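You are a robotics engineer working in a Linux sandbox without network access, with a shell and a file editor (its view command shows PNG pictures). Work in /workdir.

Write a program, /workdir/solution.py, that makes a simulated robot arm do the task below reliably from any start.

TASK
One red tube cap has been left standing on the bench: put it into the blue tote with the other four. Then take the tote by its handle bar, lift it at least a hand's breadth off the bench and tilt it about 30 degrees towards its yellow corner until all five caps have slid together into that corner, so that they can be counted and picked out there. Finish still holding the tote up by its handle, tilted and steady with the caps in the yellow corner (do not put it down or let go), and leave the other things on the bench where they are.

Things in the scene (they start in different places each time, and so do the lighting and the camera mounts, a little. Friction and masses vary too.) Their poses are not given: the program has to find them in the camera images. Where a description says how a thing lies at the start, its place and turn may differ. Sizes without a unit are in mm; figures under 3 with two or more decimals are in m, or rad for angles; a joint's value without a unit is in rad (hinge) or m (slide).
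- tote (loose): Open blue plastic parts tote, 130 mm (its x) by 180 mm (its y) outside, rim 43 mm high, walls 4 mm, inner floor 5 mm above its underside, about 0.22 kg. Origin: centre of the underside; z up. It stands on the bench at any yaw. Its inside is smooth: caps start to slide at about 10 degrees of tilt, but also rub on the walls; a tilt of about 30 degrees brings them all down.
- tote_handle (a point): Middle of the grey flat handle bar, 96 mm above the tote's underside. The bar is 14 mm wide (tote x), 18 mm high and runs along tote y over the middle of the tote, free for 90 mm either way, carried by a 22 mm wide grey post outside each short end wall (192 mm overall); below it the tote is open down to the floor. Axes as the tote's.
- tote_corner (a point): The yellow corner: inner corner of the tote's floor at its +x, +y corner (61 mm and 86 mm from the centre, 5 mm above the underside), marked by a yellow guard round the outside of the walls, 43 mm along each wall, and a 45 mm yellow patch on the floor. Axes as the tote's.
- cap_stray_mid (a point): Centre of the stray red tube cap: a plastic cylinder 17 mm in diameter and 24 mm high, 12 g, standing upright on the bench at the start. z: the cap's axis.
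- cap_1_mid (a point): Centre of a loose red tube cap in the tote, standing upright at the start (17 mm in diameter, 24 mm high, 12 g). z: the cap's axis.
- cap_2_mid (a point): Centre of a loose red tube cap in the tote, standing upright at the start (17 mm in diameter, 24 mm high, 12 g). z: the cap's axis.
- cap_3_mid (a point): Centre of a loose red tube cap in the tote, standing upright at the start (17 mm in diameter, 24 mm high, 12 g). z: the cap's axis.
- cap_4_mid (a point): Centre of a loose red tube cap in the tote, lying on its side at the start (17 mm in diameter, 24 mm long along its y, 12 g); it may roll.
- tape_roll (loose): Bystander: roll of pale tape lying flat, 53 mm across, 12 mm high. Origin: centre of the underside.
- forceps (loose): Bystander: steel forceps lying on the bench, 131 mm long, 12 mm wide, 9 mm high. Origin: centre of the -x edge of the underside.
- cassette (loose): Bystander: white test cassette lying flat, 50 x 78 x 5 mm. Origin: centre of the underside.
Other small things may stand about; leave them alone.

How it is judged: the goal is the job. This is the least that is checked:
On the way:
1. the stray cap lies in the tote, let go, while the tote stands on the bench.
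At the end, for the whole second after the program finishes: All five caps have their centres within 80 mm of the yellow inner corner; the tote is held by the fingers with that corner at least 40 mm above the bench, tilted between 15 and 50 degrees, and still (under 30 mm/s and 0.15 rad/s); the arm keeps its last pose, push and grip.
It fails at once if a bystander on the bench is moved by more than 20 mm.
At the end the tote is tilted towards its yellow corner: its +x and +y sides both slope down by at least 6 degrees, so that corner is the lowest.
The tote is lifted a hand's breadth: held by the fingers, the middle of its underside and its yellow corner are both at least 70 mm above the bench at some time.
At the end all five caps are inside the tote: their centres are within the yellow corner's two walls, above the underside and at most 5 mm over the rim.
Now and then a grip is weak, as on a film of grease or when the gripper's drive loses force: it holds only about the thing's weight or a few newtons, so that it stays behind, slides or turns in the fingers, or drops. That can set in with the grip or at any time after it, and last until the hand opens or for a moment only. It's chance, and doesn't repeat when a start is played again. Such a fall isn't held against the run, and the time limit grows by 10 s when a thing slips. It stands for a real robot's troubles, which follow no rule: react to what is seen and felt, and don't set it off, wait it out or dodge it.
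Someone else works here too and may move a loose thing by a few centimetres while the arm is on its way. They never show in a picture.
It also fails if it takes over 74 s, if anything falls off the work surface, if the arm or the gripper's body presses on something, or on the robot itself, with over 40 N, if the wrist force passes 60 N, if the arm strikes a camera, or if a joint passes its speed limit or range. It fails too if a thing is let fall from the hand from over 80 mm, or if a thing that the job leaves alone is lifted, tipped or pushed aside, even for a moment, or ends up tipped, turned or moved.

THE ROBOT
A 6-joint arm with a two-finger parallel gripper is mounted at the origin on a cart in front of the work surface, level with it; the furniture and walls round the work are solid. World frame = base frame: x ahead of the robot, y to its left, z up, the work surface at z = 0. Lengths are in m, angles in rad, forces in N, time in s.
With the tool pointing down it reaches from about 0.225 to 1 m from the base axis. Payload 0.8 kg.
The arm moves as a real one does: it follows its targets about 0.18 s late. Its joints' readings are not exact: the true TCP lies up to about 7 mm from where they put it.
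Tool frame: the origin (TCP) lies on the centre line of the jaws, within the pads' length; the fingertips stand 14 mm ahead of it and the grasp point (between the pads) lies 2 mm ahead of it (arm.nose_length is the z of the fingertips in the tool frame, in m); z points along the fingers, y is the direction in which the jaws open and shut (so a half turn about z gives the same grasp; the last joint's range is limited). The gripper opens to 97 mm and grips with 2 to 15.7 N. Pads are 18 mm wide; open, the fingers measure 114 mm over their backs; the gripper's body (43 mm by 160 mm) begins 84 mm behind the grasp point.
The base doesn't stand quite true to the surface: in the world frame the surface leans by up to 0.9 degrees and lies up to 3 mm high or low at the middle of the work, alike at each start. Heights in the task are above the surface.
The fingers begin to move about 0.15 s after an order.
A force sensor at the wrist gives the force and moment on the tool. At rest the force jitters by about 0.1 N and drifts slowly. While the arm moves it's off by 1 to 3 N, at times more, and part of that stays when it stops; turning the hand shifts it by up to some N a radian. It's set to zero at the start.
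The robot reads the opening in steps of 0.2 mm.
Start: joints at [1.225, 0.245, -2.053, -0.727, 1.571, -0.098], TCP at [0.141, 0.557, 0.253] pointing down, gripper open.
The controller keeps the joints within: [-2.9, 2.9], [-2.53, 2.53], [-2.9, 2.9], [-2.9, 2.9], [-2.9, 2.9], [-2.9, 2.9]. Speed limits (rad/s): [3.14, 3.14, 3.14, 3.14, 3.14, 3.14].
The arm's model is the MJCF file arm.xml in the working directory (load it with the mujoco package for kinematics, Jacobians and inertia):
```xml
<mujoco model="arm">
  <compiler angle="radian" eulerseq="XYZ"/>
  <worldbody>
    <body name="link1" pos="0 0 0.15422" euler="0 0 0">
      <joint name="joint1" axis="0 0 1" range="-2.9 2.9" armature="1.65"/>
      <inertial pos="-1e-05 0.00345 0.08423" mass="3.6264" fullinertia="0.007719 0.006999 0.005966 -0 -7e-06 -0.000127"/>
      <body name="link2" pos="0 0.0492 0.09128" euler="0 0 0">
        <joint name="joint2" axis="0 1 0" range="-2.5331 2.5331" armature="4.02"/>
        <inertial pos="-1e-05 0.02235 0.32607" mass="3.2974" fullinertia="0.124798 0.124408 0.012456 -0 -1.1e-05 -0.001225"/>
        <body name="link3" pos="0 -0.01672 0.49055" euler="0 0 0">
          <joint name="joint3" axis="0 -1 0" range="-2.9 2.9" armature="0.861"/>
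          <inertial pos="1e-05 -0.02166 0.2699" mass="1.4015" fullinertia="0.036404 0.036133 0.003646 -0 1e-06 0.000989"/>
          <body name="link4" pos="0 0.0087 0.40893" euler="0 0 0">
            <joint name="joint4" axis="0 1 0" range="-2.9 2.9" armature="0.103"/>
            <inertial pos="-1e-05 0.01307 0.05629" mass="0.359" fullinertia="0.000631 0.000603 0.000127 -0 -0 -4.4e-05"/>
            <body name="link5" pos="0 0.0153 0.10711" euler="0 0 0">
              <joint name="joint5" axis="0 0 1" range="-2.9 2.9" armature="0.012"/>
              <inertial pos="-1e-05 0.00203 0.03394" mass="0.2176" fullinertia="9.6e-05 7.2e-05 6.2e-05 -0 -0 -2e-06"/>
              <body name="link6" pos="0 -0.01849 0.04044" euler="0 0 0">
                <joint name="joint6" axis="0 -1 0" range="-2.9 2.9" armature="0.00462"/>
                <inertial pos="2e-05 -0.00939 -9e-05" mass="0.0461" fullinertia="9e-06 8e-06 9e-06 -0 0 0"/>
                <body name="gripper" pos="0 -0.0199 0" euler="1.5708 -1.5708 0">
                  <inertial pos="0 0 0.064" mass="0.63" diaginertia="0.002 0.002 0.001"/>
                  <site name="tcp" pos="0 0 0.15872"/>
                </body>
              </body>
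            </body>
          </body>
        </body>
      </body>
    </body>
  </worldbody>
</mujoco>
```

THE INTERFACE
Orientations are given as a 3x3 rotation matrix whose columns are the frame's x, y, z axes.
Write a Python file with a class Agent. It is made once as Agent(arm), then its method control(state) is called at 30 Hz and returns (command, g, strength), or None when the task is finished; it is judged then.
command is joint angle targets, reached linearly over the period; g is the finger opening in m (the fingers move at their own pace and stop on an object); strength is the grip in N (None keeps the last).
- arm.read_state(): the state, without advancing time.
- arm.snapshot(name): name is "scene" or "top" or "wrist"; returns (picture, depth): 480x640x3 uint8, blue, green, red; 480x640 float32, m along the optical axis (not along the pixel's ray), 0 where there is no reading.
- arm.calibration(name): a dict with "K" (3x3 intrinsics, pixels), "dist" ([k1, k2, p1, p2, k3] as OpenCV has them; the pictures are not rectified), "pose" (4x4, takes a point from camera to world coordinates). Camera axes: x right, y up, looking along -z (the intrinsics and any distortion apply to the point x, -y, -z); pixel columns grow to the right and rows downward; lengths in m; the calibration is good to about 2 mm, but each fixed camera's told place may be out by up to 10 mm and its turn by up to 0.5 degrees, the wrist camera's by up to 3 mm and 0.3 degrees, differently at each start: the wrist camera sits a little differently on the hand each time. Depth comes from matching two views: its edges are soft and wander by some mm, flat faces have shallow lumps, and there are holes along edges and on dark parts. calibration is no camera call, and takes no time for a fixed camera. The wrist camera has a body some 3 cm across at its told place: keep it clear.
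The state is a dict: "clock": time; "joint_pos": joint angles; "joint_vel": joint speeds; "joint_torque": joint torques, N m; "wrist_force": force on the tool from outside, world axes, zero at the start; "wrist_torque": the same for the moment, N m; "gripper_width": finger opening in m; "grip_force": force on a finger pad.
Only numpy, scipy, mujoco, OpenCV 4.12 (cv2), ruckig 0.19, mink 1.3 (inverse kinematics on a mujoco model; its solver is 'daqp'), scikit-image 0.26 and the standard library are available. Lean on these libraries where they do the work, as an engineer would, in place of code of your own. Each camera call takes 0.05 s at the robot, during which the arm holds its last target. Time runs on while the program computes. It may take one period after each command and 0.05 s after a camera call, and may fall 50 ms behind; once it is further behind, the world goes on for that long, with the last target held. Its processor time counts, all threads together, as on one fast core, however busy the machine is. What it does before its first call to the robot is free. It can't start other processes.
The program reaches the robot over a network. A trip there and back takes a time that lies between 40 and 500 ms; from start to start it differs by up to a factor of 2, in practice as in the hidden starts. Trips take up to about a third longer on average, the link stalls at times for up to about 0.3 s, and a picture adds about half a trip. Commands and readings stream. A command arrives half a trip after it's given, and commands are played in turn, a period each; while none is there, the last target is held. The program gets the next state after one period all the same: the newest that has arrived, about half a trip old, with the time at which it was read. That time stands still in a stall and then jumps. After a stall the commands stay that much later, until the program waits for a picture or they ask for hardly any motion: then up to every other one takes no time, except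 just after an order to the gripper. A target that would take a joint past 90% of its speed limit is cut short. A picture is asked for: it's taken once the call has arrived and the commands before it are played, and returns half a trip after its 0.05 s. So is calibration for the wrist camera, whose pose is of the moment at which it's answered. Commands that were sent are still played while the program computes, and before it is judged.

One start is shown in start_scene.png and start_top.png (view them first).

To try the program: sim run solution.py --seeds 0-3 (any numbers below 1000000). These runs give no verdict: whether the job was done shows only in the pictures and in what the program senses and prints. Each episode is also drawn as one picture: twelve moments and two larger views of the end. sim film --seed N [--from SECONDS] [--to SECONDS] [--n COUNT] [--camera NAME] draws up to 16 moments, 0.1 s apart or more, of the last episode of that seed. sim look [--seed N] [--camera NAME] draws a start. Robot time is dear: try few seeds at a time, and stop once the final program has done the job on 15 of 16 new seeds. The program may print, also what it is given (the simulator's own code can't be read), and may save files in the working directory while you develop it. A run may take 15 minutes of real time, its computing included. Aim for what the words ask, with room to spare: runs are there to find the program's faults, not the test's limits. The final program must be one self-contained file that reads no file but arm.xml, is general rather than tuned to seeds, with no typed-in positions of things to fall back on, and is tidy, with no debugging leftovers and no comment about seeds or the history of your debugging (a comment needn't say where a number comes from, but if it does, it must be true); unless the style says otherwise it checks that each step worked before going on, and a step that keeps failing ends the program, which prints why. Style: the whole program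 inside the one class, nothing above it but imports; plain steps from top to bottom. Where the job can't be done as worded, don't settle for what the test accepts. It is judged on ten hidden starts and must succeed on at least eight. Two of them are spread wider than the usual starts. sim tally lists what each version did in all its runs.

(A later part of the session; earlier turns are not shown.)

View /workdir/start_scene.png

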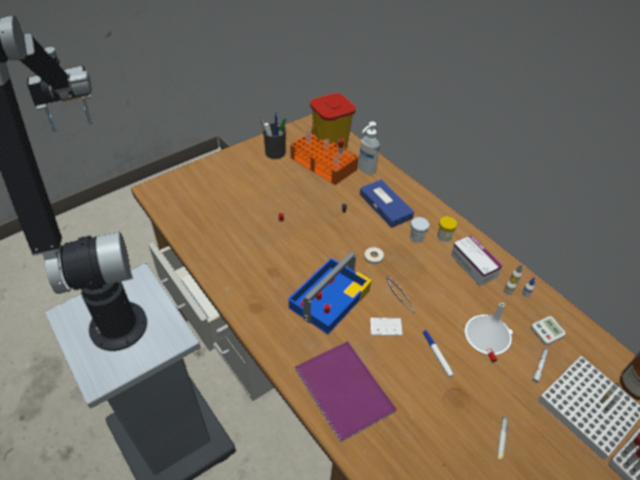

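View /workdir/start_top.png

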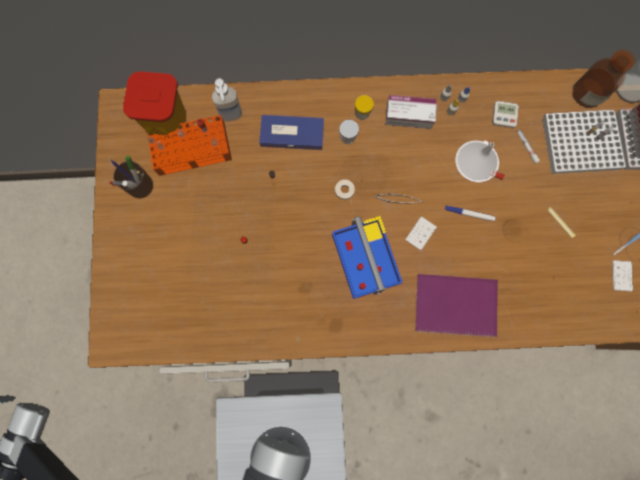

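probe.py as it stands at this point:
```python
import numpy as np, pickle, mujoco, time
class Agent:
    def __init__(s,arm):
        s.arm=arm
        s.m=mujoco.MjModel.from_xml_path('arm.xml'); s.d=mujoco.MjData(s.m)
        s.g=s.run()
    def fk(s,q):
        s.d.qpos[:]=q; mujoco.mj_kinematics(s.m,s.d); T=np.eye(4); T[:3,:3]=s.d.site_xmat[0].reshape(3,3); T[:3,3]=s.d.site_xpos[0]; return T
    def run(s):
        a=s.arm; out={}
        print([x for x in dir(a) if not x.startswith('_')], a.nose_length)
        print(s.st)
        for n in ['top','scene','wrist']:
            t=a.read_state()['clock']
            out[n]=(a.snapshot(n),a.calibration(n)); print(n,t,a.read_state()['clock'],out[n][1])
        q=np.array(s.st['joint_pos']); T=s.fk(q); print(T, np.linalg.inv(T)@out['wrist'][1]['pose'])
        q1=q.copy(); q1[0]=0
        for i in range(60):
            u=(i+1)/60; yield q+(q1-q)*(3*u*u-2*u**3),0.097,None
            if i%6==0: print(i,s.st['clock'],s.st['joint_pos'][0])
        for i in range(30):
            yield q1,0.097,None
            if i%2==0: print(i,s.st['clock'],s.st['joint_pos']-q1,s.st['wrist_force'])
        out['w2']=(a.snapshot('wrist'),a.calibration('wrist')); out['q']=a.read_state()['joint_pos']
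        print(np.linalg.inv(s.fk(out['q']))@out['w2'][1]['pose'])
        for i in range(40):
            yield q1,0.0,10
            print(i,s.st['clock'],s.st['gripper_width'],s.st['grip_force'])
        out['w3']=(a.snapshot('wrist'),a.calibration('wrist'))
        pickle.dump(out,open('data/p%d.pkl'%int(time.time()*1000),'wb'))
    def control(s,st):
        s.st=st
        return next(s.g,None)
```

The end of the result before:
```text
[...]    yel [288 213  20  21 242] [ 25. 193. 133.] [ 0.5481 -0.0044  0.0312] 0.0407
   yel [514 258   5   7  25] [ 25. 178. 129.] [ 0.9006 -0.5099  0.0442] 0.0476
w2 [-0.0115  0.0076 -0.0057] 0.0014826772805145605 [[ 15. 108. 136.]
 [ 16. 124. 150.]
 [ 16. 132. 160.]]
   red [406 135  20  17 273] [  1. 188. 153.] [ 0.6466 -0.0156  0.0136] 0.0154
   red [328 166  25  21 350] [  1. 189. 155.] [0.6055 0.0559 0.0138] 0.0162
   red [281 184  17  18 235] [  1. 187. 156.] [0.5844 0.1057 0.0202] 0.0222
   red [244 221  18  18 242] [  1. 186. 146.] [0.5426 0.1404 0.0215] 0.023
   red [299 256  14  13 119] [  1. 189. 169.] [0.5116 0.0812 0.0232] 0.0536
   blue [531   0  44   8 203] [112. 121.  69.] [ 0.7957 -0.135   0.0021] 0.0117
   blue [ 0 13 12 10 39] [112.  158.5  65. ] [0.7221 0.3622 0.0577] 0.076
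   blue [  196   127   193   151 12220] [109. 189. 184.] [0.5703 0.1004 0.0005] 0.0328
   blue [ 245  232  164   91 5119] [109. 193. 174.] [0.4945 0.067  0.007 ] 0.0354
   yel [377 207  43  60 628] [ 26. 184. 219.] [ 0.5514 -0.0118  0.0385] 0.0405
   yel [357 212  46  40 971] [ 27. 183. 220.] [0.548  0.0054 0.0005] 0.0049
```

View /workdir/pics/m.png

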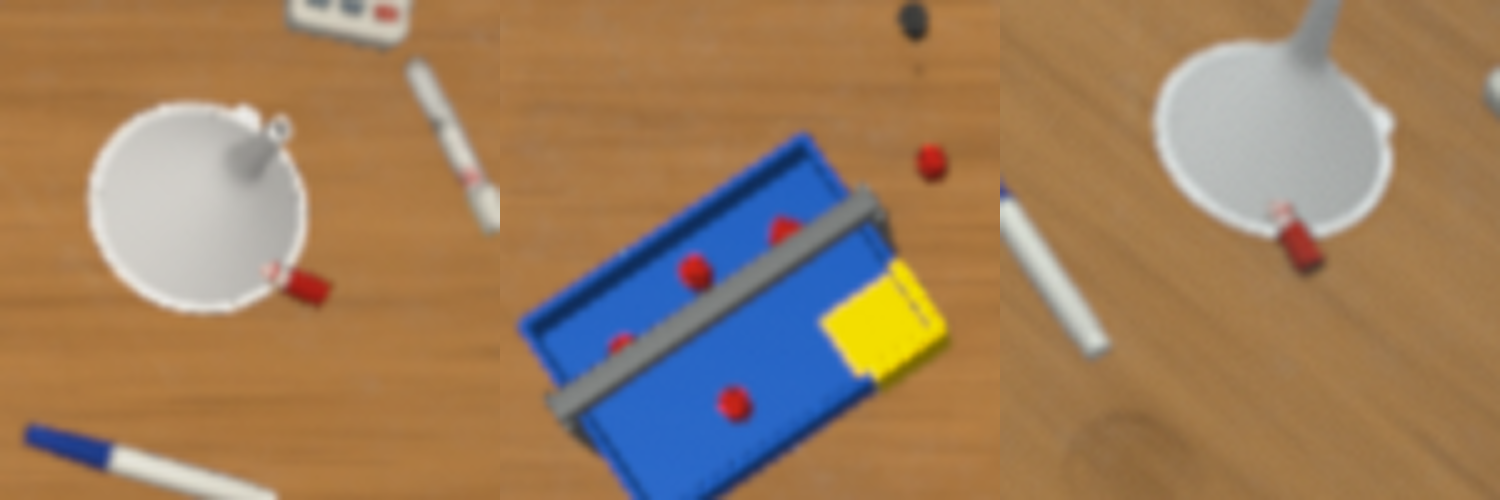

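```bash
cd /workdir; cat > solution.py <<'E'
import itertools
from types import SimpleNamespace

import cv2
import mink
import mujoco
import numpy as np
import ruckig
from scipy.optimize import least_squares
from scipy.spatial.transform import Rotation


class Agent:
    """Puts the stray cap into the tote, then holds the tote up, tilted to its yellow corner.

    The steps are generators that yield one command per period. Poses are 4x4 matrices.
    """

    PERIOD = 1 / 30
    TRIES = 5

    # The things, in m; the tote's parts are in the tote's frame.
    TOTE_HALF = np.array([0.065, 0.090])
    WALL, FLOOR, RIM = 0.004, 0.005, 0.043
    BAR_MID, BAR_TOP, BAR_WIDTH = 0.096, 0.105, 0.014
    CORNER = np.array([0.061, 0.086, 0.005])
    CAP_WIDTH, CAP_LENGTH = 0.017, 0.024

    # The hand: half sizes across the tool's x and y, and where the wide part begins.
    FINGER_HALF, FINGER_THICK = 0.009, 0.009
    BODY_HALF, BODY_ABOVE_TIPS = np.array([0.0215, 0.080]), 0.072

    # How the job is done.
    TRAVEL_HEIGHT = 0.19
    CAP_OPENING, CAP_GRIP = 0.046, 10.0
    BAR_OPENING, BAR_GRIP = 0.070, 15.7
    BAR_DEPTH = 0.008             # the bar is gripped this far up the pads from the TCP
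    LANE = 0.041                  # the cap goes in this far from the bar's centre line
    LIFT = 0.100                  # height of the tote's lowest point when it is held up
    TILT = np.radians(30)
    GATHERED = 0.072              # no part of a gathered cap is further from the corner

    def __init__(self, arm):
        self.arm = arm
        self.model = mujoco.MjModel.from_xml_path("arm.xml")
        self.kinematics = mink.Configuration(self.model)
        self.reach_task = mink.FrameTask("tcp", "site", 1.0, 0.3, lm_damping=1e-3)
        self.limits = [mink.ConfigurationLimit(self.model)]

        self.state = arm.read_state()
        self.home = np.array(self.state["joint_pos"])
        self.target = self.home.copy()
        self.opening, self.strength = self.BAR_OPENING, self.CAP_GRIP
        self.cameras = {name: self.load_camera(name) for name in ("top", "scene", "wrist")}
        self.mount = np.linalg.inv(self.fk(self.home)) @ self.cameras["wrist"].pose

        self.tote = None          # latest pose of the tote on the bench
        self.tote_caps = None     # points on the caps in it, in its frame
        self.obstacles = None     # points on whatever stands on the bench: x, y, height
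        self.red_things = []      # places of red things on the bench, outside the tote
        self.not_caps = []        # places of red things that are to be left alone
        self.stray_known = False
        self.steps = self.job()

    def control(self, state):
        self.state = state
        try:
            next(self.steps)
        except StopIteration:
            return None
        except RuntimeError as reason:
            self.say(f"Stopped: {reason}")
            return None
        return self.target, self.opening, self.strength

    def say(self, text):
        print(f"[{self.state['clock']:5.1f} s] {text}")

    # ------------------------------------------------------------------ the job

    def job(self):
        yield from self.survey()
        for _ in range(self.TRIES):
            yield from self.collect_caps()
            if (yield from self.take_handle()) and (yield from self.lift_and_tilt()):
                self.say("Done: the tote is held up, tilted and steady, with the caps in its corner.")
                return
            yield from self.survey()
        raise RuntimeError("the tote could not be held up and tilted.")

    def survey(self):
        """Find the tote and the red things on the bench, with the arm out of the cameras' way."""
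        yield from self.travel(self.home)
        for _ in range(self.TRIES):
            top = self.look("top")
            self.tote = self.outline_tote(top)
            if self.tote is not None:
                break
        else:
            raise RuntimeError("no tote is seen standing on the bench.")
        self.tote_caps = self.cap_points(top, self.tote)
        self.obstacles = self.raised_points(top, 0.015)
        self.red_things = []
        for view, margin in ((top, 0.0), (self.look("scene"), 0.02)):
            for thing in self.red_blobs(view):
                if not self.over_tote(thing.place, margin) and not self.among(thing.place, self.red_things):
                    self.red_things.append(thing.place)
        self.red_things.sort(key=lambda place: np.linalg.norm(place - self.tote[:3, 3]))

    def collect_caps(self):
        """Bring every cap that is on the bench into the tote."""
        failures = 0
        while failures < self.TRIES:
            strays = [place for place in self.red_things if not self.among(place, self.not_caps)]
            if not strays and not self.stray_known:
                raise RuntimeError("no stray cap is seen on the bench.")
            if not strays:
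                return
            cap = yield from self.inspect_cap(strays[0])
            self.red_things = strays[1:]
            if cap is None:
                continue
            if not self.stray_known:
                self.stray_known = True
                self.not_caps += self.red_things
            if not ((yield from self.pick_cap(cap)) and (yield from self.place_cap(cap))):
                failures += 1
                yield from self.survey()
        raise RuntimeError("the cap could not be put into the tote.")

    # ------------------------------------------------------------------ the cap

    def inspect_cap(self, place):
        """Look at a red thing from above; return it if it is a cap that belongs in the tote."""
        rough = SimpleNamespace(place=place, bench=0.0, upright=True)
        hover = self.plan_cap_grasp(rough, self.obstacles)[0]
        hover[2, 3] = self.TRAVEL_HEIGHT
        yield from self.travel(self.solve(hover))
        cap = self.find_cap(place)
        if cap is None or not (cap.upright or self.stray_known):
            self.say("That red thing is not a stray cap.")
            return None
        return cap

    def pick_cap(self, cap):
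        """Line up just over the cap until it is seen where it was expected, then take it."""
        for _ in range(self.TRIES):
            grasp, self.opening, clearance = self.plan_cap_grasp(cap, cap.surroundings)
            if clearance < 0:
                raise RuntimeError("there is no room for the fingers round the cap.")
            yield from self.line_up(self.raised(grasp, 0.05), cap.surroundings)
            seen = self.find_cap(cap.place)
            if seen is None:
                self.say("The cap is no longer there.")
                return (yield from self.give_way())
            shift = seen.place - cap.place
            vars(cap).update(vars(seen))
            if np.linalg.norm(shift[:2]) < 0.007:
                break
            self.say("The cap has moved; lining up again.")
        else:
            raise RuntimeError("the cap does not keep still.")

        grasp[:2, 3] += shift[:2]
        grasp[2, 3] = cap.bench + self.cap_grasp_height(cap)
        yield from self.move(self.raised(grasp, 0.03))
        if not (yield from self.move(grasp, speed=0.05, touch=7.0)):
            self.say("The fingers met something on the way down to the cap.")
            return (yield from self.give_way())
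        yield from self.settle()
        yield from self.grip(0.0, self.CAP_GRIP)
        yield from self.move(self.raised(grasp, 0.03), speed=0.15)
        if self.holds_cap():
            yield from self.move(self.at_height(grasp, self.TRAVEL_HEIGHT), keep=self.holds_cap)
        if not self.holds_cap():
            self.say("The cap is not in the fingers.")
            return (yield from self.give_way())
        return True

    def place_cap(self, cap):
        """Stand the cap on a free spot of the tote's floor, let go and see that it is there."""
        height = self.FLOOR + self.cap_grasp_height(cap) + 0.003
        release = self.plan_release(height)
        yield from self.travel(self.solve(self.at_height(release, self.TRAVEL_HEIGHT)))
        for _ in range(self.TRIES):
            if not self.holds_cap():
                self.say("The cap was lost on the way to the tote.")
                return (yield from self.give_way())
            self.update_tote()
            release = self.plan_release(height)
            hover = self.at_height(release, self.tote[2, 3] + self.BAR_TOP + 0.04)
            if np.linalg.norm(hover[:3, 3] - self.hand()[:3, 3]) < 0.007:
                break
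            yield from self.move(hover)
            yield from self.settle()
        else:
            raise RuntimeError("the tote does not keep still.")

        before = len(self.tote_caps)
        yield from self.move(hover)
        arrived = ((yield from self.move(self.raised(release, 0.015), speed=0.10, touch=8.0))
                   and (yield from self.move(release, speed=0.04, touch=6.0)))
        if not arrived and self.hand()[2, 3] > release[2, 3] + 0.025:
            self.say("The hand met something on the way into the tote.")
            yield from self.move(hover)
            return (yield from self.retry_place(cap))
        yield from self.settle()
        yield from self.grip(self.state["gripper_width"] + 0.012, self.CAP_GRIP)
        yield from self.move(hover, speed=0.2)
        yield from self.settle()

        self.update_tote()
        spot = self.into(self.tote, release[:3, 3])
        on_spot = np.linalg.norm(self.tote_caps[:, :2] - spot[:2], axis=1) < 0.03
        if on_spot.sum() < 50 or len(self.tote_caps) <= before:
            self.say("The cap is not seen where it was let go.")
            return (yield from self.give_way())
        self.say("The cap lies in the tote.")
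        return True

    def retry_place(self, cap):
        cap.bumps = getattr(cap, "bumps", 0) + 1
        if cap.bumps >= self.TRIES:
            raise RuntimeError("the way into the tote stays blocked.")
        return (yield from self.place_cap(cap))

    def holds_cap(self):
        return self.CAP_WIDTH - 0.006 < self.state["gripper_width"] < self.CAP_LENGTH + 0.007

    def cap_grasp_height(self, cap):
        """Height of the TCP above what the cap rests on."""
        return self.arm.nose_length + (0.007 if cap.upright else 0.004)

    def plan_cap_grasp(self, cap, surroundings):
        """The grasp that clears the cap's neighbours best: its pose, opening and clearance."""
        points = np.vstack([surroundings, self.tote_skeleton()])
        distance = np.linalg.norm(points[:, :2] - cap.place[:2], axis=1)
        points = points[(distance > 0.018) & (distance < 0.13) | (distance < 0.13) & (points[:, 2] > 0.04)]
        height = self.cap_grasp_height(cap)
        high = points[:, 2] > height - self.arm.nose_length + self.BODY_ABOVE_TIPS - 0.01
        yaws = np.radians(np.arange(0, 360, 10)) if cap.upright else cap.axis + np.pi / 2 * np.arange(4)
        options = []
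        for yaw, opening in itertools.product(yaws, (self.CAP_OPENING, 0.032)):
            grasp = self.pointing_down([*cap.place[:2], cap.bench + height], yaw)
            wrist = self.seed(grasp)[5]
            if abs(wrist) > 2.6:
                continue
            fingers = [self.FINGER_HALF, opening / 2 + self.FINGER_THICK]
            half = np.where(high[:, None], self.BODY_HALF, fingers)
            clearance = self.outside(self.into(grasp, points)[:, :2], half).min(initial=0.03)
            lengthwise = not cap.upright and abs(np.sin(yaw - cap.axis)) > 0.5
            score = clearance + opening / 2 - 0.003 * abs(wrist - self.target[5]) - 0.01 * lengthwise
            options.append((score - 0.05 * (clearance < 0.003), grasp, opening, clearance))
        return max(options, key=lambda option: option[0])[1:]

    def plan_release(self, height):
        """A pose beside the bar, jaws along it, clear of the other caps and near the hand."""
        options = []
        here = self.into(self.tote, self.hand()[:3, 3])
        for x, y in itertools.product((self.LANE, -self.LANE), np.arange(-0.05, 0.051, 0.005)):
            half = [self.FINGER_HALF, self.CAP_LENGTH / 2 + 0.006 + self.FINGER_THICK]
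            gaps = self.outside(self.tote_caps[:, :2] - [x, y], half)
            clearance = np.sort(np.append(gaps, [0.012] * 4))[3]
            detour = np.linalg.norm([x, y] - here[:2])
            options.append((clearance + 0.02 * x - 0.02 * detour, [x, y, height]))
        spot = self.out_of(self.tote, max(options)[1])
        poses = [self.pointing_down(spot, self.yaw(self.tote) + turn) for turn in (0, np.pi)]
        return min(poses, key=self.wrist_effort)

    # ------------------------------------------------------------------ the tote

    def take_handle(self):
        """Line up over the bar, put the open fingers round it, look again and close."""
        self.opening = self.BAR_OPENING
        yield from self.travel(self.solve(self.raised(self.plan_bar_grasp(), 0.075)))
        for _ in range(self.TRIES):
            self.update_tote()
            grasp = self.plan_bar_grasp()
            offset = self.into(grasp, self.hand()[:3, 3])
            if np.linalg.norm(offset) < 0.005:
                break
            if offset[2] > -0.04 and np.linalg.norm(offset) > 0.012:
                self.say("The tote has moved; lining up again.")
                yield from self.move(self.raised(self.hand(), 0.06))
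                yield from self.travel(self.solve(self.raised(grasp, 0.06)))
                continue
            if offset[2] < -0.04:
                yield from self.move(self.raised(grasp, 0.045))
            if not (yield from self.move(grasp, speed=0.07, touch=8.0)):
                self.say("The fingers met something on the way down to the bar.")
                yield from self.move(self.raised(grasp, 0.06))
            yield from self.settle()
        else:
            self.say("The fingers could not be lined up with the bar.")
            return (yield from self.give_way())

        yield from self.move(grasp)
        yield from self.grip(0.0, self.BAR_GRIP)
        if not self.holds_bar():
            self.say("The bar is not between the fingers.")
            return (yield from self.give_way())
        self.update_tote()
        self.bar_grasp = self.hand()
        self.in_hand = np.linalg.inv(self.bar_grasp) @ self.tote
        self.first_in_hand = self.in_hand
        return True

    def lift_and_tilt(self):
        """Lift, tilt, and rock the tote if need be, until the caps lie still in the corner."""
        for height, speed in ((0.015, 0.08), (self.LIFT, 0.15)):
            yield from self.move(self.raised(self.bar_grasp, height), speed=speed, keep=self.holds_bar)
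            if not (yield from self.check_hold()):
                return (yield from self.put_down())

        diagonal = np.pi / 4
        for attempt in range(self.TRIES):
            if attempt:
                self.say("Some caps are not in the corner yet; rocking the tote.")
            swing = 0.6 if attempt % 2 else -0.6
            rocking = [(diagonal + swing, 1.15 * self.TILT), (diagonal - swing, 1.15 * self.TILT)]
            for towards, tilt in (rocking if attempt else []) + [(diagonal, self.TILT)]:
                yield from self.move(self.plan_tilt(self.in_hand, towards, tilt), turn=0.5, keep=self.holds_bar)
                if not (yield from self.check_hold()):
                    return (yield from self.put_down())
            if not (yield from self.wait_for_stillness()):
                return (yield from self.put_down())

            up = (self.hand() @ self.in_hand)[2, :3]
            slopes = np.degrees(np.arcsin(-up[:2]))
            spread = np.linalg.norm(self.tote_caps - self.CORNER, axis=1)
            reach = np.percentile(spread, 99) if len(spread) else np.inf
            self.say(f"Tilt {np.degrees(np.arccos(up[2])):.0f} deg, sides {slopes[0]:.0f} and "
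                     f"{slopes[1]:.0f} deg; the caps reach {reach * 1000:.0f} mm from the corner.")
            if reach < self.GATHERED and slopes.min() > 14:
                return True
        raise RuntimeError("the caps do not all slide into the corner.")

    def check_hold(self):
        """See where the tote sits in the hand; False if it has dropped, slid or turned."""
        yield from self.settle()
        if not self.holds_bar():
            return False
        view = self.look("wrist")
        tote = self.fit_tote(view, [view.hand @ self.in_hand])
        if tote is None:
            return False
        self.in_hand = np.linalg.inv(view.hand) @ tote
        self.tote_caps = self.cap_points(view, tote)
        slid, turned = self.slip(self.first_in_hand, self.in_hand)
        return slid < 0.006 and turned < np.radians(8)

    def wait_for_stillness(self):
        """Watch until the tote has kept its place in the fingers for a while."""
        for _ in range(self.TRIES):
            before = self.in_hand
            yield from self.wait(0.5)
            if not (yield from self.check_hold()):
                return False
            slid, turned = self.slip(before, self.in_hand)
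            if slid < 0.002 and turned < np.radians(1.2):
                return True
        return False

    def put_down(self):
        """After a slip, stand the tote back where it was and open the hand for a new grip."""
        self.say("The tote slips in the fingers." if self.holds_bar() else "The tote is lost from the fingers.")
        if self.holds_bar() and self.hand()[2, 3] > self.bar_grasp[2, 3] + 0.05:
            yield from self.move(self.raised(self.bar_grasp, 0.05), turn=0.8, keep=self.holds_bar)
        if self.holds_bar():
            yield from self.check_hold()
            sag = self.out_of(self.in_hand, [0, 0, self.BAR_MID])[2] + self.BAR_DEPTH
            rest = self.raised(self.bar_grasp, np.clip(sag, 0, 0.03))
            yield from self.move(rest, speed=0.06, touch=12.0, keep=self.holds_bar)
            yield from self.settle()
        yield from self.grip(self.BAR_OPENING, self.BAR_GRIP)
        return (yield from self.give_way())

    def holds_bar(self):
        return self.BAR_WIDTH - 0.005 < self.state["gripper_width"] < self.BAR_WIDTH + 0.012

    def slip(self, before, after):
        """How far the bar has slid and the tote has turned between two poses."""
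        bar = [0, 0, self.BAR_MID]
        return (np.linalg.norm(self.out_of(after, bar) - self.out_of(before, bar)),
                Rotation.from_matrix(before[:3, :3].T @ after[:3, :3]).magnitude())

    def plan_bar_grasp(self):
        """Jaws across the bar's middle; the camera over the yellow end if the wrist can do that."""
        place = self.out_of(self.tote, [0, 0, self.BAR_MID - self.BAR_DEPTH])
        poses = [self.pointing_down(place, self.yaw(self.tote) + turn) for turn in (np.pi / 2, -np.pi / 2)]
        for pose in poses:
            if self.opening == self.BAR_OPENING and np.linalg.norm(self.hand()[:3, :3] - pose[:3, :3]) < 0.5:
                return pose
        return poses[0] if abs(self.seed(poses[0])[5]) < 2.2 else poses[1]

    def plan_tilt(self, in_hand, towards, tilt):
        """The hand's pose that holds the tote over its place, tilted towards a bearing in its frame."""
        tote = np.eye(4)
        lean = Rotation.from_rotvec(tilt * np.array([-np.sin(towards), np.cos(towards), 0]))
        tote[:3, :3] = (Rotation.from_euler("z", self.yaw(self.tote)) * lean).as_matrix()
        tote[:3, 3] = self.tote[:3, 3] - tote[:3, :3] @ [0, 0, self.RIM / 2]
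        tote[2, 3] = self.tote[2, 3] + self.LIFT - tote[2, :2] @ self.TOTE_HALF
        hand = tote @ np.linalg.inv(in_hand)
        outwards = np.append(hand[:2, 3], 0) / np.linalg.norm(hand[:2, 3])
        for _ in range(10):
            if self.solve(hand, self.target)[2] > -2.62:
                break
            hand[:3, 3] += 0.015 * outwards       # keeps the elbow from folding up
        return hand

    # ------------------------------------------------------------------ seeing

    def load_camera(self, name):
        calibration = self.arm.calibration(name)
        pixels = np.mgrid[:480, :640][::-1].reshape(2, -1).T.astype(np.float32)
        flat = cv2.undistortPoints(pixels[:, None], calibration["K"], calibration["dist"]).reshape(480, 640, 2)
        rays = np.dstack([flat[..., 0], -flat[..., 1], -np.ones((480, 640), np.float32)])
        return SimpleNamespace(rays=rays, pose=np.array(calibration["pose"]))

    def look(self, name):
        """Take a picture: a world point, a height above the bench and colour classes per pixel."""
        picture, depth = self.arm.snapshot(name)
        self.state = self.arm.read_state()
        camera, hand = self.cameras[name], self.hand()
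        pose = hand @ self.mount if name == "wrist" else camera.pose
        rays = cv2.transform(camera.rays, pose[:3, :3])
        points = rays * depth[..., None] + pose[:3, 3].astype(np.float32)
        valid = depth > 0
        if name == "wrist":
            own = cv2.transform(camera.rays * depth[..., None], self.mount[:3])
            fingers = valid & (own[..., 2] < self.arm.nose_length + 0.006) & (np.abs(own[..., 0]) < 0.025)
            valid &= cv2.dilate(fingers.astype(np.uint8), np.ones((15, 15), np.uint8)) == 0

        hue, saturation, value = cv2.split(cv2.cvtColor(picture, cv2.COLOR_BGR2HSV))
        red = ((hue < 7) | (hue > 170)) & (saturation > 130) & (value > 40)
        blue = (hue > 100) & (hue < 120) & (saturation > 155) & (value > 25)
        yellow = (hue > 21) & (hue < 36) & (saturation > 140) & (value > 60)

        ground = points[::6, ::6][(valid & ~blue & ~yellow)[::6, ::6]]
        ground = ground[np.abs(ground[:, 2]) < 0.035]
        plane = np.array([0, 0, np.median(ground[:, 2]) if len(ground) else 0])
        basis = np.c_[ground[:, :2], np.ones(len(ground))]
        for band in (0.012, 0.007, 0.004):
            near = np.abs(basis @ plane - ground[:, 2]) < band
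            if near.sum() > 200:
                plane = np.linalg.lstsq(basis[near], ground[near, 2], rcond=None)[0]
        height = points[..., 2] - (plane[0] * points[..., 0] + plane[1] * points[..., 1] + plane[2])
        return SimpleNamespace(eye=pose[:3, 3], hand=hand, rays=rays, points=points, valid=valid, plane=plane,
                               height=height, red=red, blue=blue, yellow=yellow)

    def raised_points(self, view, least):
        chosen = view.valid & (view.height > least) & (view.height < 0.3)
        chosen = cv2.erode(chosen.astype(np.uint8), np.ones((3, 3), np.uint8))[::2, ::2] > 0
        return np.c_[view.points[::2, ::2][chosen][:, :2], view.height[::2, ::2][chosen]]

    def red_blobs(self, view):
        """The red things of about a cap's size at bench level."""
        count, labels, boxes, _ = cv2.connectedComponentsWithStats(view.red.astype(np.uint8))
        things = []
        for label in range(1, count):
            x, y, w, h, area = boxes[label]
            window = np.s_[y:y + h, x:x + w]
            blob = labels[window] == label
            measured = blob & view.valid[window]
            if area < 8 or not measured.any():
                continue
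            top = np.percentile(view.height[window][measured], 80)
            upright = top > (self.CAP_WIDTH + self.CAP_LENGTH) / 2 - 0.001
            bench = view.plane @ [*np.median(view.points[window][measured], axis=0)[:2], 1]
            # The middle of a cap's outline lies on the line of sight through its centre.
            level = bench + (self.CAP_LENGTH if upright else self.CAP_WIDTH) / 2
            rays = view.rays[window][blob]
            outline = view.eye + rays * (level - view.eye[2]) / rays[:, 2:]
            sizes, axes = np.linalg.eigh(np.cov(outline[:, :2].T))
            sizes = 4 * np.sqrt(np.abs(sizes))
            place = outline.mean(axis=0)
            if -0.01 < top < 0.04 and sizes[1] < 0.05 and 0.25 < np.linalg.norm(place[:2]) < 0.95:
                things.append(SimpleNamespace(place=place, bench=bench, top=top, upright=upright, sizes=sizes,
                                              axis=np.arctan2(axes[1, 1], axes[0, 1])))
        return things

    def find_cap(self, place):
        """The cap on the bench nearest to a place, from the wrist camera."""
        view = self.look("wrist")
        tote = self.outline_tote(view)
        if tote is not None:
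            self.tote = tote
        caps = [thing for thing in self.red_blobs(view)
                if 0.011 < thing.top < 0.030 and 0.012 < thing.sizes[0] < 0.026 and thing.sizes[1] < 0.038
                and np.linalg.norm(thing.place - place) < 0.12
                and not self.over_tote(thing.place, 0.0) and not self.among(thing.place, self.not_caps)]
        if not caps:
            return None
        cap = min(caps, key=lambda thing: np.linalg.norm(thing.place - place))
        cap.surroundings = self.raised_points(view, 0.004)
        return cap

    def outline_tote(self, view):
        """Pose of the tote from its blue and yellow outline, if all of it is seen on the bench."""
        low = view.valid & (view.height > -0.015) & (view.height < self.RIM + 0.015)
        blue, yellow = view.blue & low, view.yellow & low
        if not blue.any():
            return None
        # Join the halves on either side of the bar.
        pixel = np.linalg.norm(view.rays[240, 321] - view.rays[240, 320]) * view.eye[2]
        size = int(0.04 / pixel) | 1
        joined = cv2.morphologyEx((blue | yellow).astype(np.uint8), cv2.MORPH_CLOSE, np.ones((size, size), np.uint8))
        labels = cv2.connectedComponents(joined)[1]
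        part = labels == np.bincount(labels[blue]).argmax()
        if (part & yellow).sum() < 20:
            return None
        centre, sides, angle = cv2.minAreaRect(view.points[part & (blue | yellow)][:, :2])
        if np.abs(np.sort(sides) - 2 * self.TOTE_HALF).max() > 0.035:
            return None
        yaw = np.radians(angle) + (np.pi / 2 if sides[0] > sides[1] else 0)
        mark = view.points[part & yellow][:, :2].mean(axis=0) - centre
        if mark @ [-np.sin(yaw), np.cos(yaw)] < 0:
            yaw += np.pi
        tote = np.eye(4)
        tote[:3, :3] = Rotation.from_euler("z", yaw).as_matrix()
        tote[:3, 3] = [*centre, view.plane @ [*centre, 1]]
        return tote

    def fit_tote(self, view, guesses):
        """Fit the tote's floor and walls to the blue and yellow points; None if they do not match."""
        def misfit(step, points):
            local = Rotation.from_rotvec(step[3:] * 10).apply(points - step[:3])
            to_wall = self.outside(local[:, :2], self.TOTE_HALF - self.WALL / 2)
            return np.minimum(np.hypot(to_wall, np.maximum(local[:, 2] - self.RIM + 0.001, 0)),
                              np.hypot(np.maximum(to_wall, 0), local[:, 2] - self.FLOOR))

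        coloured = cv2.erode((view.blue | view.yellow).astype(np.uint8), np.ones((3, 3), np.uint8)) > 0
        cloud = view.points[coloured & view.valid][::3]
        fits = []
        for guess in guesses:
            local = self.into(guess, cloud)
            local = local[self.outside(local, [*self.TOTE_HALF, self.RIM]) < 0.05]
            if len(local) < 500:
                continue
            high = local[:, 2] > self.RIM / 2
            points = np.vstack([part[::len(part) // 500 + 1] for part in (local[high], local[~high])])
            step = np.zeros(6)
            for scale, loss in ((0.005, "soft_l1"), (0.002, "cauchy")):
                step = least_squares(misfit, step, args=(points,), loss=loss, f_scale=scale,
                                     x_scale=0.01, ftol=1e-4, max_nfev=25).x
            change = np.eye(4)
            change[:3, :3] = Rotation.from_rotvec(-step[3:] * 10).as_matrix()
            change[:3, 3] = step[:3]
            fits.append((np.mean(misfit(step, points) < 0.004), guess @ change))
        match, tote = max(fits, key=lambda fit: fit[0], default=(0, None))
        self.match = match
        return tote if match > 0.7 else None

    def update_tote(self):
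        """Measure the tote on the bench, and the caps in it, with the wrist camera."""
        for _ in range(self.TRIES):
            view = self.look("wrist")
            tote = self.fit_tote(view, [pose for pose in (self.tote, self.outline_tote(view)) if pose is not None])
            if tote is not None and tote[2, 2] > np.cos(np.radians(15)):
                self.tote, self.tote_caps = tote, self.cap_points(view, tote)
                return
        raise RuntimeError("the wrist camera does not see the tote standing on the bench.")

    def cap_points(self, view, tote):
        points = self.into(tote, view.points[view.red & view.valid])
        return points[(self.outside(points[:, :2], self.TOTE_HALF) < 0) & (np.abs(points[:, 2] - 0.025) < 0.03)]

    def tote_skeleton(self):
        """Points along the tote's rim, bar and posts: x, y, height."""
        along = np.linspace(-1, 1, 40)
        x, y = self.TOTE_HALF
        points = [[[side * x, s * y, self.RIM], [s * x, side * y, self.RIM],
                   [side * 0.011, s * (y + 0.006), self.BAR_TOP]] for side in (-1, 1) for s in along]
        return self.out_of(self.tote, np.reshape(points, (-1, 3))) - [0, 0, self.tote[2, 3]]

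    def over_tote(self, place, margin):
        return self.outside(self.into(self.tote, place)[:2], self.TOTE_HALF) < margin

    # ------------------------------------------------------------------ moving

    def travel(self, joints):
        """Go to joint angles through free space, rising first if the hand is low."""
        start = self.fk(self.target)
        safe = self.BAR_TOP + 0.055
        if start[2, 3] < safe - 0.005:
            yield from self.move(self.at_height(start, safe))
        speeds = np.array([1.3, 1.0, 1.2, 1.5, 1.5, 2.2])
        for self.target in self.profile(self.target, joints, speeds, 2.5 * speeds):
            yield
        yield from self.settle()

    def line_up(self, pose, surroundings):
        """Go to a pose over the bench, above the neighbours unless the step sideways is small."""
        start = self.fk(self.target)
        if np.linalg.norm(start[:2, 3] - pose[:2, 3]) > 0.015 or np.linalg.norm(start[:3, :3] - pose[:3, :3]) > 0.1:
            yield from self.travel(self.solve(self.at_height(pose, max(start[2, 3], self.BAR_TOP + 0.055))))
        yield from self.move(pose, speed=0.2)
        yield from self.settle()

    def give_way(self):
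        """After a failed step, rise straight up with the hand open. Returns False, for failure."""
        self.opening = max(self.opening, 0.032)
        start = self.fk(self.target)
        yield from self.move(self.at_height(start, max(start[2, 3], self.TRAVEL_HEIGHT)))
        return False

    def move(self, goal, speed=0.3, turn=1.2, touch=None, keep=None):
        """Move the TCP in a line; False if cut short by a push over `touch` N or `keep` failing."""
        start = self.fk(self.target)
        shift = goal[:3, 3] - start[:3, 3]
        spin = Rotation.from_matrix(goal[:3, :3] @ start[:3, :3].T).as_rotvec()
        rate = 1 / max(np.linalg.norm(shift) / speed, np.linalg.norm(spin) / turn, 0.02)
        force = np.array(self.state["wrist_force"])
        path = [share[0] for share in self.profile([0.0], [1.0], [rate], [4 * rate])]
        # The arm lags, so a guarded move keeps watch a little beyond its last command.
        for share in path + [1.0] * (6 if touch else 0):
            if touch and np.linalg.norm(self.state["wrist_force"] - force) > touch:
                self.target = self.solve(self.raised(self.hand(), 0.002), self.target)
                yield from self.wait(0.3)
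                return False
            if keep and not keep():
                return False
            pose = np.eye(4)
            pose[:3, :3] = Rotation.from_rotvec(share * spin).as_matrix() @ start[:3, :3]
            pose[:3, 3] = start[:3, 3] + share * shift
            self.target = self.solve(pose, self.target)
            yield
        return True

    def profile(self, start, goal, speeds, accelerations):
        """Jerk-limited samples from start to goal, one per period."""
        request = ruckig.InputParameter(len(start))
        request.current_position, request.target_position = list(start), list(goal)
        request.max_velocity, request.max_acceleration = list(speeds), list(accelerations)
        request.max_jerk = [8 * a for a in accelerations]
        request.synchronization = ruckig.Synchronization.Phase
        path = ruckig.Trajectory(len(start))
        ruckig.Ruckig(len(start)).calculate(request, path)
        times = np.arange(self.PERIOD, path.duration + self.PERIOD, self.PERIOD)
        return [np.array(path.at_time(min(time, path.duration))[0]) for time in times]

    def settle(self):
        for _ in range(45):
            if (np.abs(self.state["joint_pos"] - self.target).max() < 0.003
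                    and np.abs(self.state["joint_vel"]).max() < 0.015):
                return
            yield

    def wait(self, seconds):
        for _ in range(round(seconds / self.PERIOD)):
            yield

    def grip(self, opening, strength):
        """Order an opening and wait until the fingers have reached it or stopped on something."""
        self.opening, self.strength = opening, strength
        start, readings = self.state["gripper_width"], {}
        for _ in range(60):
            yield
            width = readings[self.state["clock"]] = self.state["gripper_width"]
            recent = list(readings.values())[-5:]
            if len(recent) == 5 and np.ptp(recent) < 0.0005 and (abs(width - start) > 0.003 or abs(width - opening) < 0.002):
                return

    # ------------------------------------------------------------------ geometry

    def fk(self, joints):
        self.kinematics.update(np.array(joints))
        return self.kinematics.get_transform_frame_to_world("tcp", "site").as_matrix()

    def hand(self):
        return self.fk(self.state["joint_pos"])

    def solve(self, pose, joints=None):
        """Joint angles that put the TCP at a pose."""
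        self.kinematics.update(np.array(self.seed(pose) if joints is None else joints))
        self.reach_task.set_target(mink.SE3.from_matrix(pose))
        for _ in range(60):
            if np.linalg.norm(self.reach_task.compute_error(self.kinematics)) < 5e-5:
                return self.kinematics.q.copy()
            velocity = mink.solve_ik(self.kinematics, [self.reach_task], 1.0, "daqp", 1e-6, limits=self.limits)
            self.kinematics.integrate_inplace(velocity, 1.0)
        raise RuntimeError("a pose is out of the arm's reach.")

    def seed(self, pose):
        """The start posture, swung towards a pose that points down and turned to its yaw."""
        joints = self.home.copy()
        joints[0] = np.arctan2(pose[1, 3], pose[0, 3]) - 0.1
        joints[5] = (joints[0] - self.yaw(pose) + np.pi) % (2 * np.pi) - np.pi
        return joints

    def wrist_effort(self, pose):
        wrist = self.seed(pose)[5]
        return abs(wrist - self.target[5]) + 10 * (abs(wrist) > 2.6)

    @staticmethod
    def pointing_down(place, yaw):
        pose = np.eye(4)
        pose[:3, :3] = Rotation.from_euler("xz", [np.pi, yaw]).as_matrix()
        pose[:3, 3] = place
        return pose

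    @staticmethod
    def at_height(pose, height):
        pose = pose.copy()
        pose[2, 3] = height
        return pose

    def raised(self, pose, rise):
        return self.at_height(pose, pose[2, 3] + rise)

    @staticmethod
    def yaw(pose):
        return np.arctan2(pose[1, 0], pose[0, 0])

    @staticmethod
    def into(pose, points):
        return (np.asarray(points) - pose[:3, 3]) @ pose[:3, :3]

    @staticmethod
    def out_of(pose, points):
        return np.asarray(points) @ pose[:3, :3].T + pose[:3, 3]

    @staticmethod
    def outside(points, half):
        """Signed distance of points from a box round the origin."""
        excess = np.abs(points) - half
        return np.linalg.norm(np.maximum(excess, 0), axis=-1) + np.minimum(excess.max(axis=-1), 0)

    @staticmethod
    def among(place, places):
        return any(np.linalg.norm((place - other)[:2]) < 0.03 for other in places)
E
cat > mkdbg.py <<'E'
# builds dbg.py = solution.py + logging subclass
src=open('solution.py').read().replace('class Agent:','class Base:')
open('dbg.py','w').write(src+'''

import pickle, time, os
np.set_printoptions(precision=4,suppress=True,linewidth=200)
class Spy:
    def __init__(s,arm,log): s.a=arm; s.log=log; s.nose_length=arm.nose_length
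    def read_state(s): return s.a.read_state()
    def calibration(s,n):
        c=s.a.calibration(n); s.log['cal'][n]=c; return c
    def snapshot(s,n):
        r=s.a.snapshot(n); s.log['pics'].append((n,r,s.a.read_state())); return r
class Agent(Base):
    def __init__(s,arm):
        s.log=dict(cal={},pics=[],states=[],fits=[]); s.name='data/r%d.pkl'%(time.time()*1000)
        super().__init__(Spy(arm,s.log))
    def control(s,st):
        try: r=super().control(st)
        except Exception:
            pickle.dump(s.log,open(s.name,'wb')); raise
        s.log['states'].append((st,s.target,s.opening))
        if r is None or (st['clock']>73 and 'x' not in s.log):
            s.log['x']=1; pickle.dump(s.log,open(s.name,'wb')); print(s.name)
        return r
    def fit_tote(s,v,g):
        t=time.process_time(); T=super().fit_tote(v,g); s.log['fits'].append((len(s.log['pics'])-1,T))
        if VERBOSE: s.say('  fit %s'%(None if T is None else (T[:3,3],Rotation.from_matrix(T[:3,:3]).as_euler('xyz',degrees=True).round(1)),)+' %.2f s'%(time.process_time()-t))
        return T
    def find_cap(s,p):
        c=super().find_cap(p)
        if VERBOSE: s.say('  cap %s'%(c and (c.place,round(c.bench,4),round(float(c.top),4),c.sizes),))
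        return c
    def check_hold(s):
        r=yield from super().check_hold()
        a,b=s.slip(s.first_in_hand,s.in_hand)
        s.say('  hold %s slid %.1f turned %.1f w %.1f f %.1f'%(r,a*1000,np.degrees(b),s.state['gripper_width']*1000,s.state['grip_force']))
        return r
VERBOSE=%s
'''.replace('VERBOSE=%s','VERBOSE='+str('-v' in __import__('sys').argv)))
E
python mkdbg.py -v; sim run dbg.py --seeds 0
```

```text
seed 0: stopped at 0.30 s: the program stopped with an error, or used up its computing time (0.3 s, 0.05 s of it while the program computed)
  peaks (forces smoothed over 0.04 s; joint_speed as a share of its limit): {'wrist_N': 0.01, 'joint_speed': 0.0}
  printed:
    Traceback (most recent call last):
      File "/workdir/dbg.py", line 748, in control
        try: r=super().control(st)
               ~~~~~~~~~~~~~~~^^^^
      File "/workdir/dbg.py", line 68, in control
        next(self.steps)
        ~~~~^^^^^^^^^^^^
      File "/workdir/dbg.py", line 82, in job
        yield from self.survey()
      File "/workdir/dbg.py", line 96, in survey
        self.tote = self.outline_tote(top)
                    ~~~~~~~~~~~~~~~~~^^^^^
      File "/workdir/dbg.py", line 512, in outline_tote
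        centre, sides, angle = cv2.minAreaRect(view.points[part & (blue | yellow)][:, :2])
                               ~~~~~~~~~~~~~~~^^^^^^^^^^^^^^^^^^^^^^^^^^^^^^^^^^^^^^^^^^^^
    cv2.error: OpenCV(4.12.0) /io/opencv/modules/imgproc/src/convhull.cpp:143: error: (-215:Assertion failed) total >= 0 && (depth == CV_32F || depth == CV_32S) in function 'convexHull'
1 run
```

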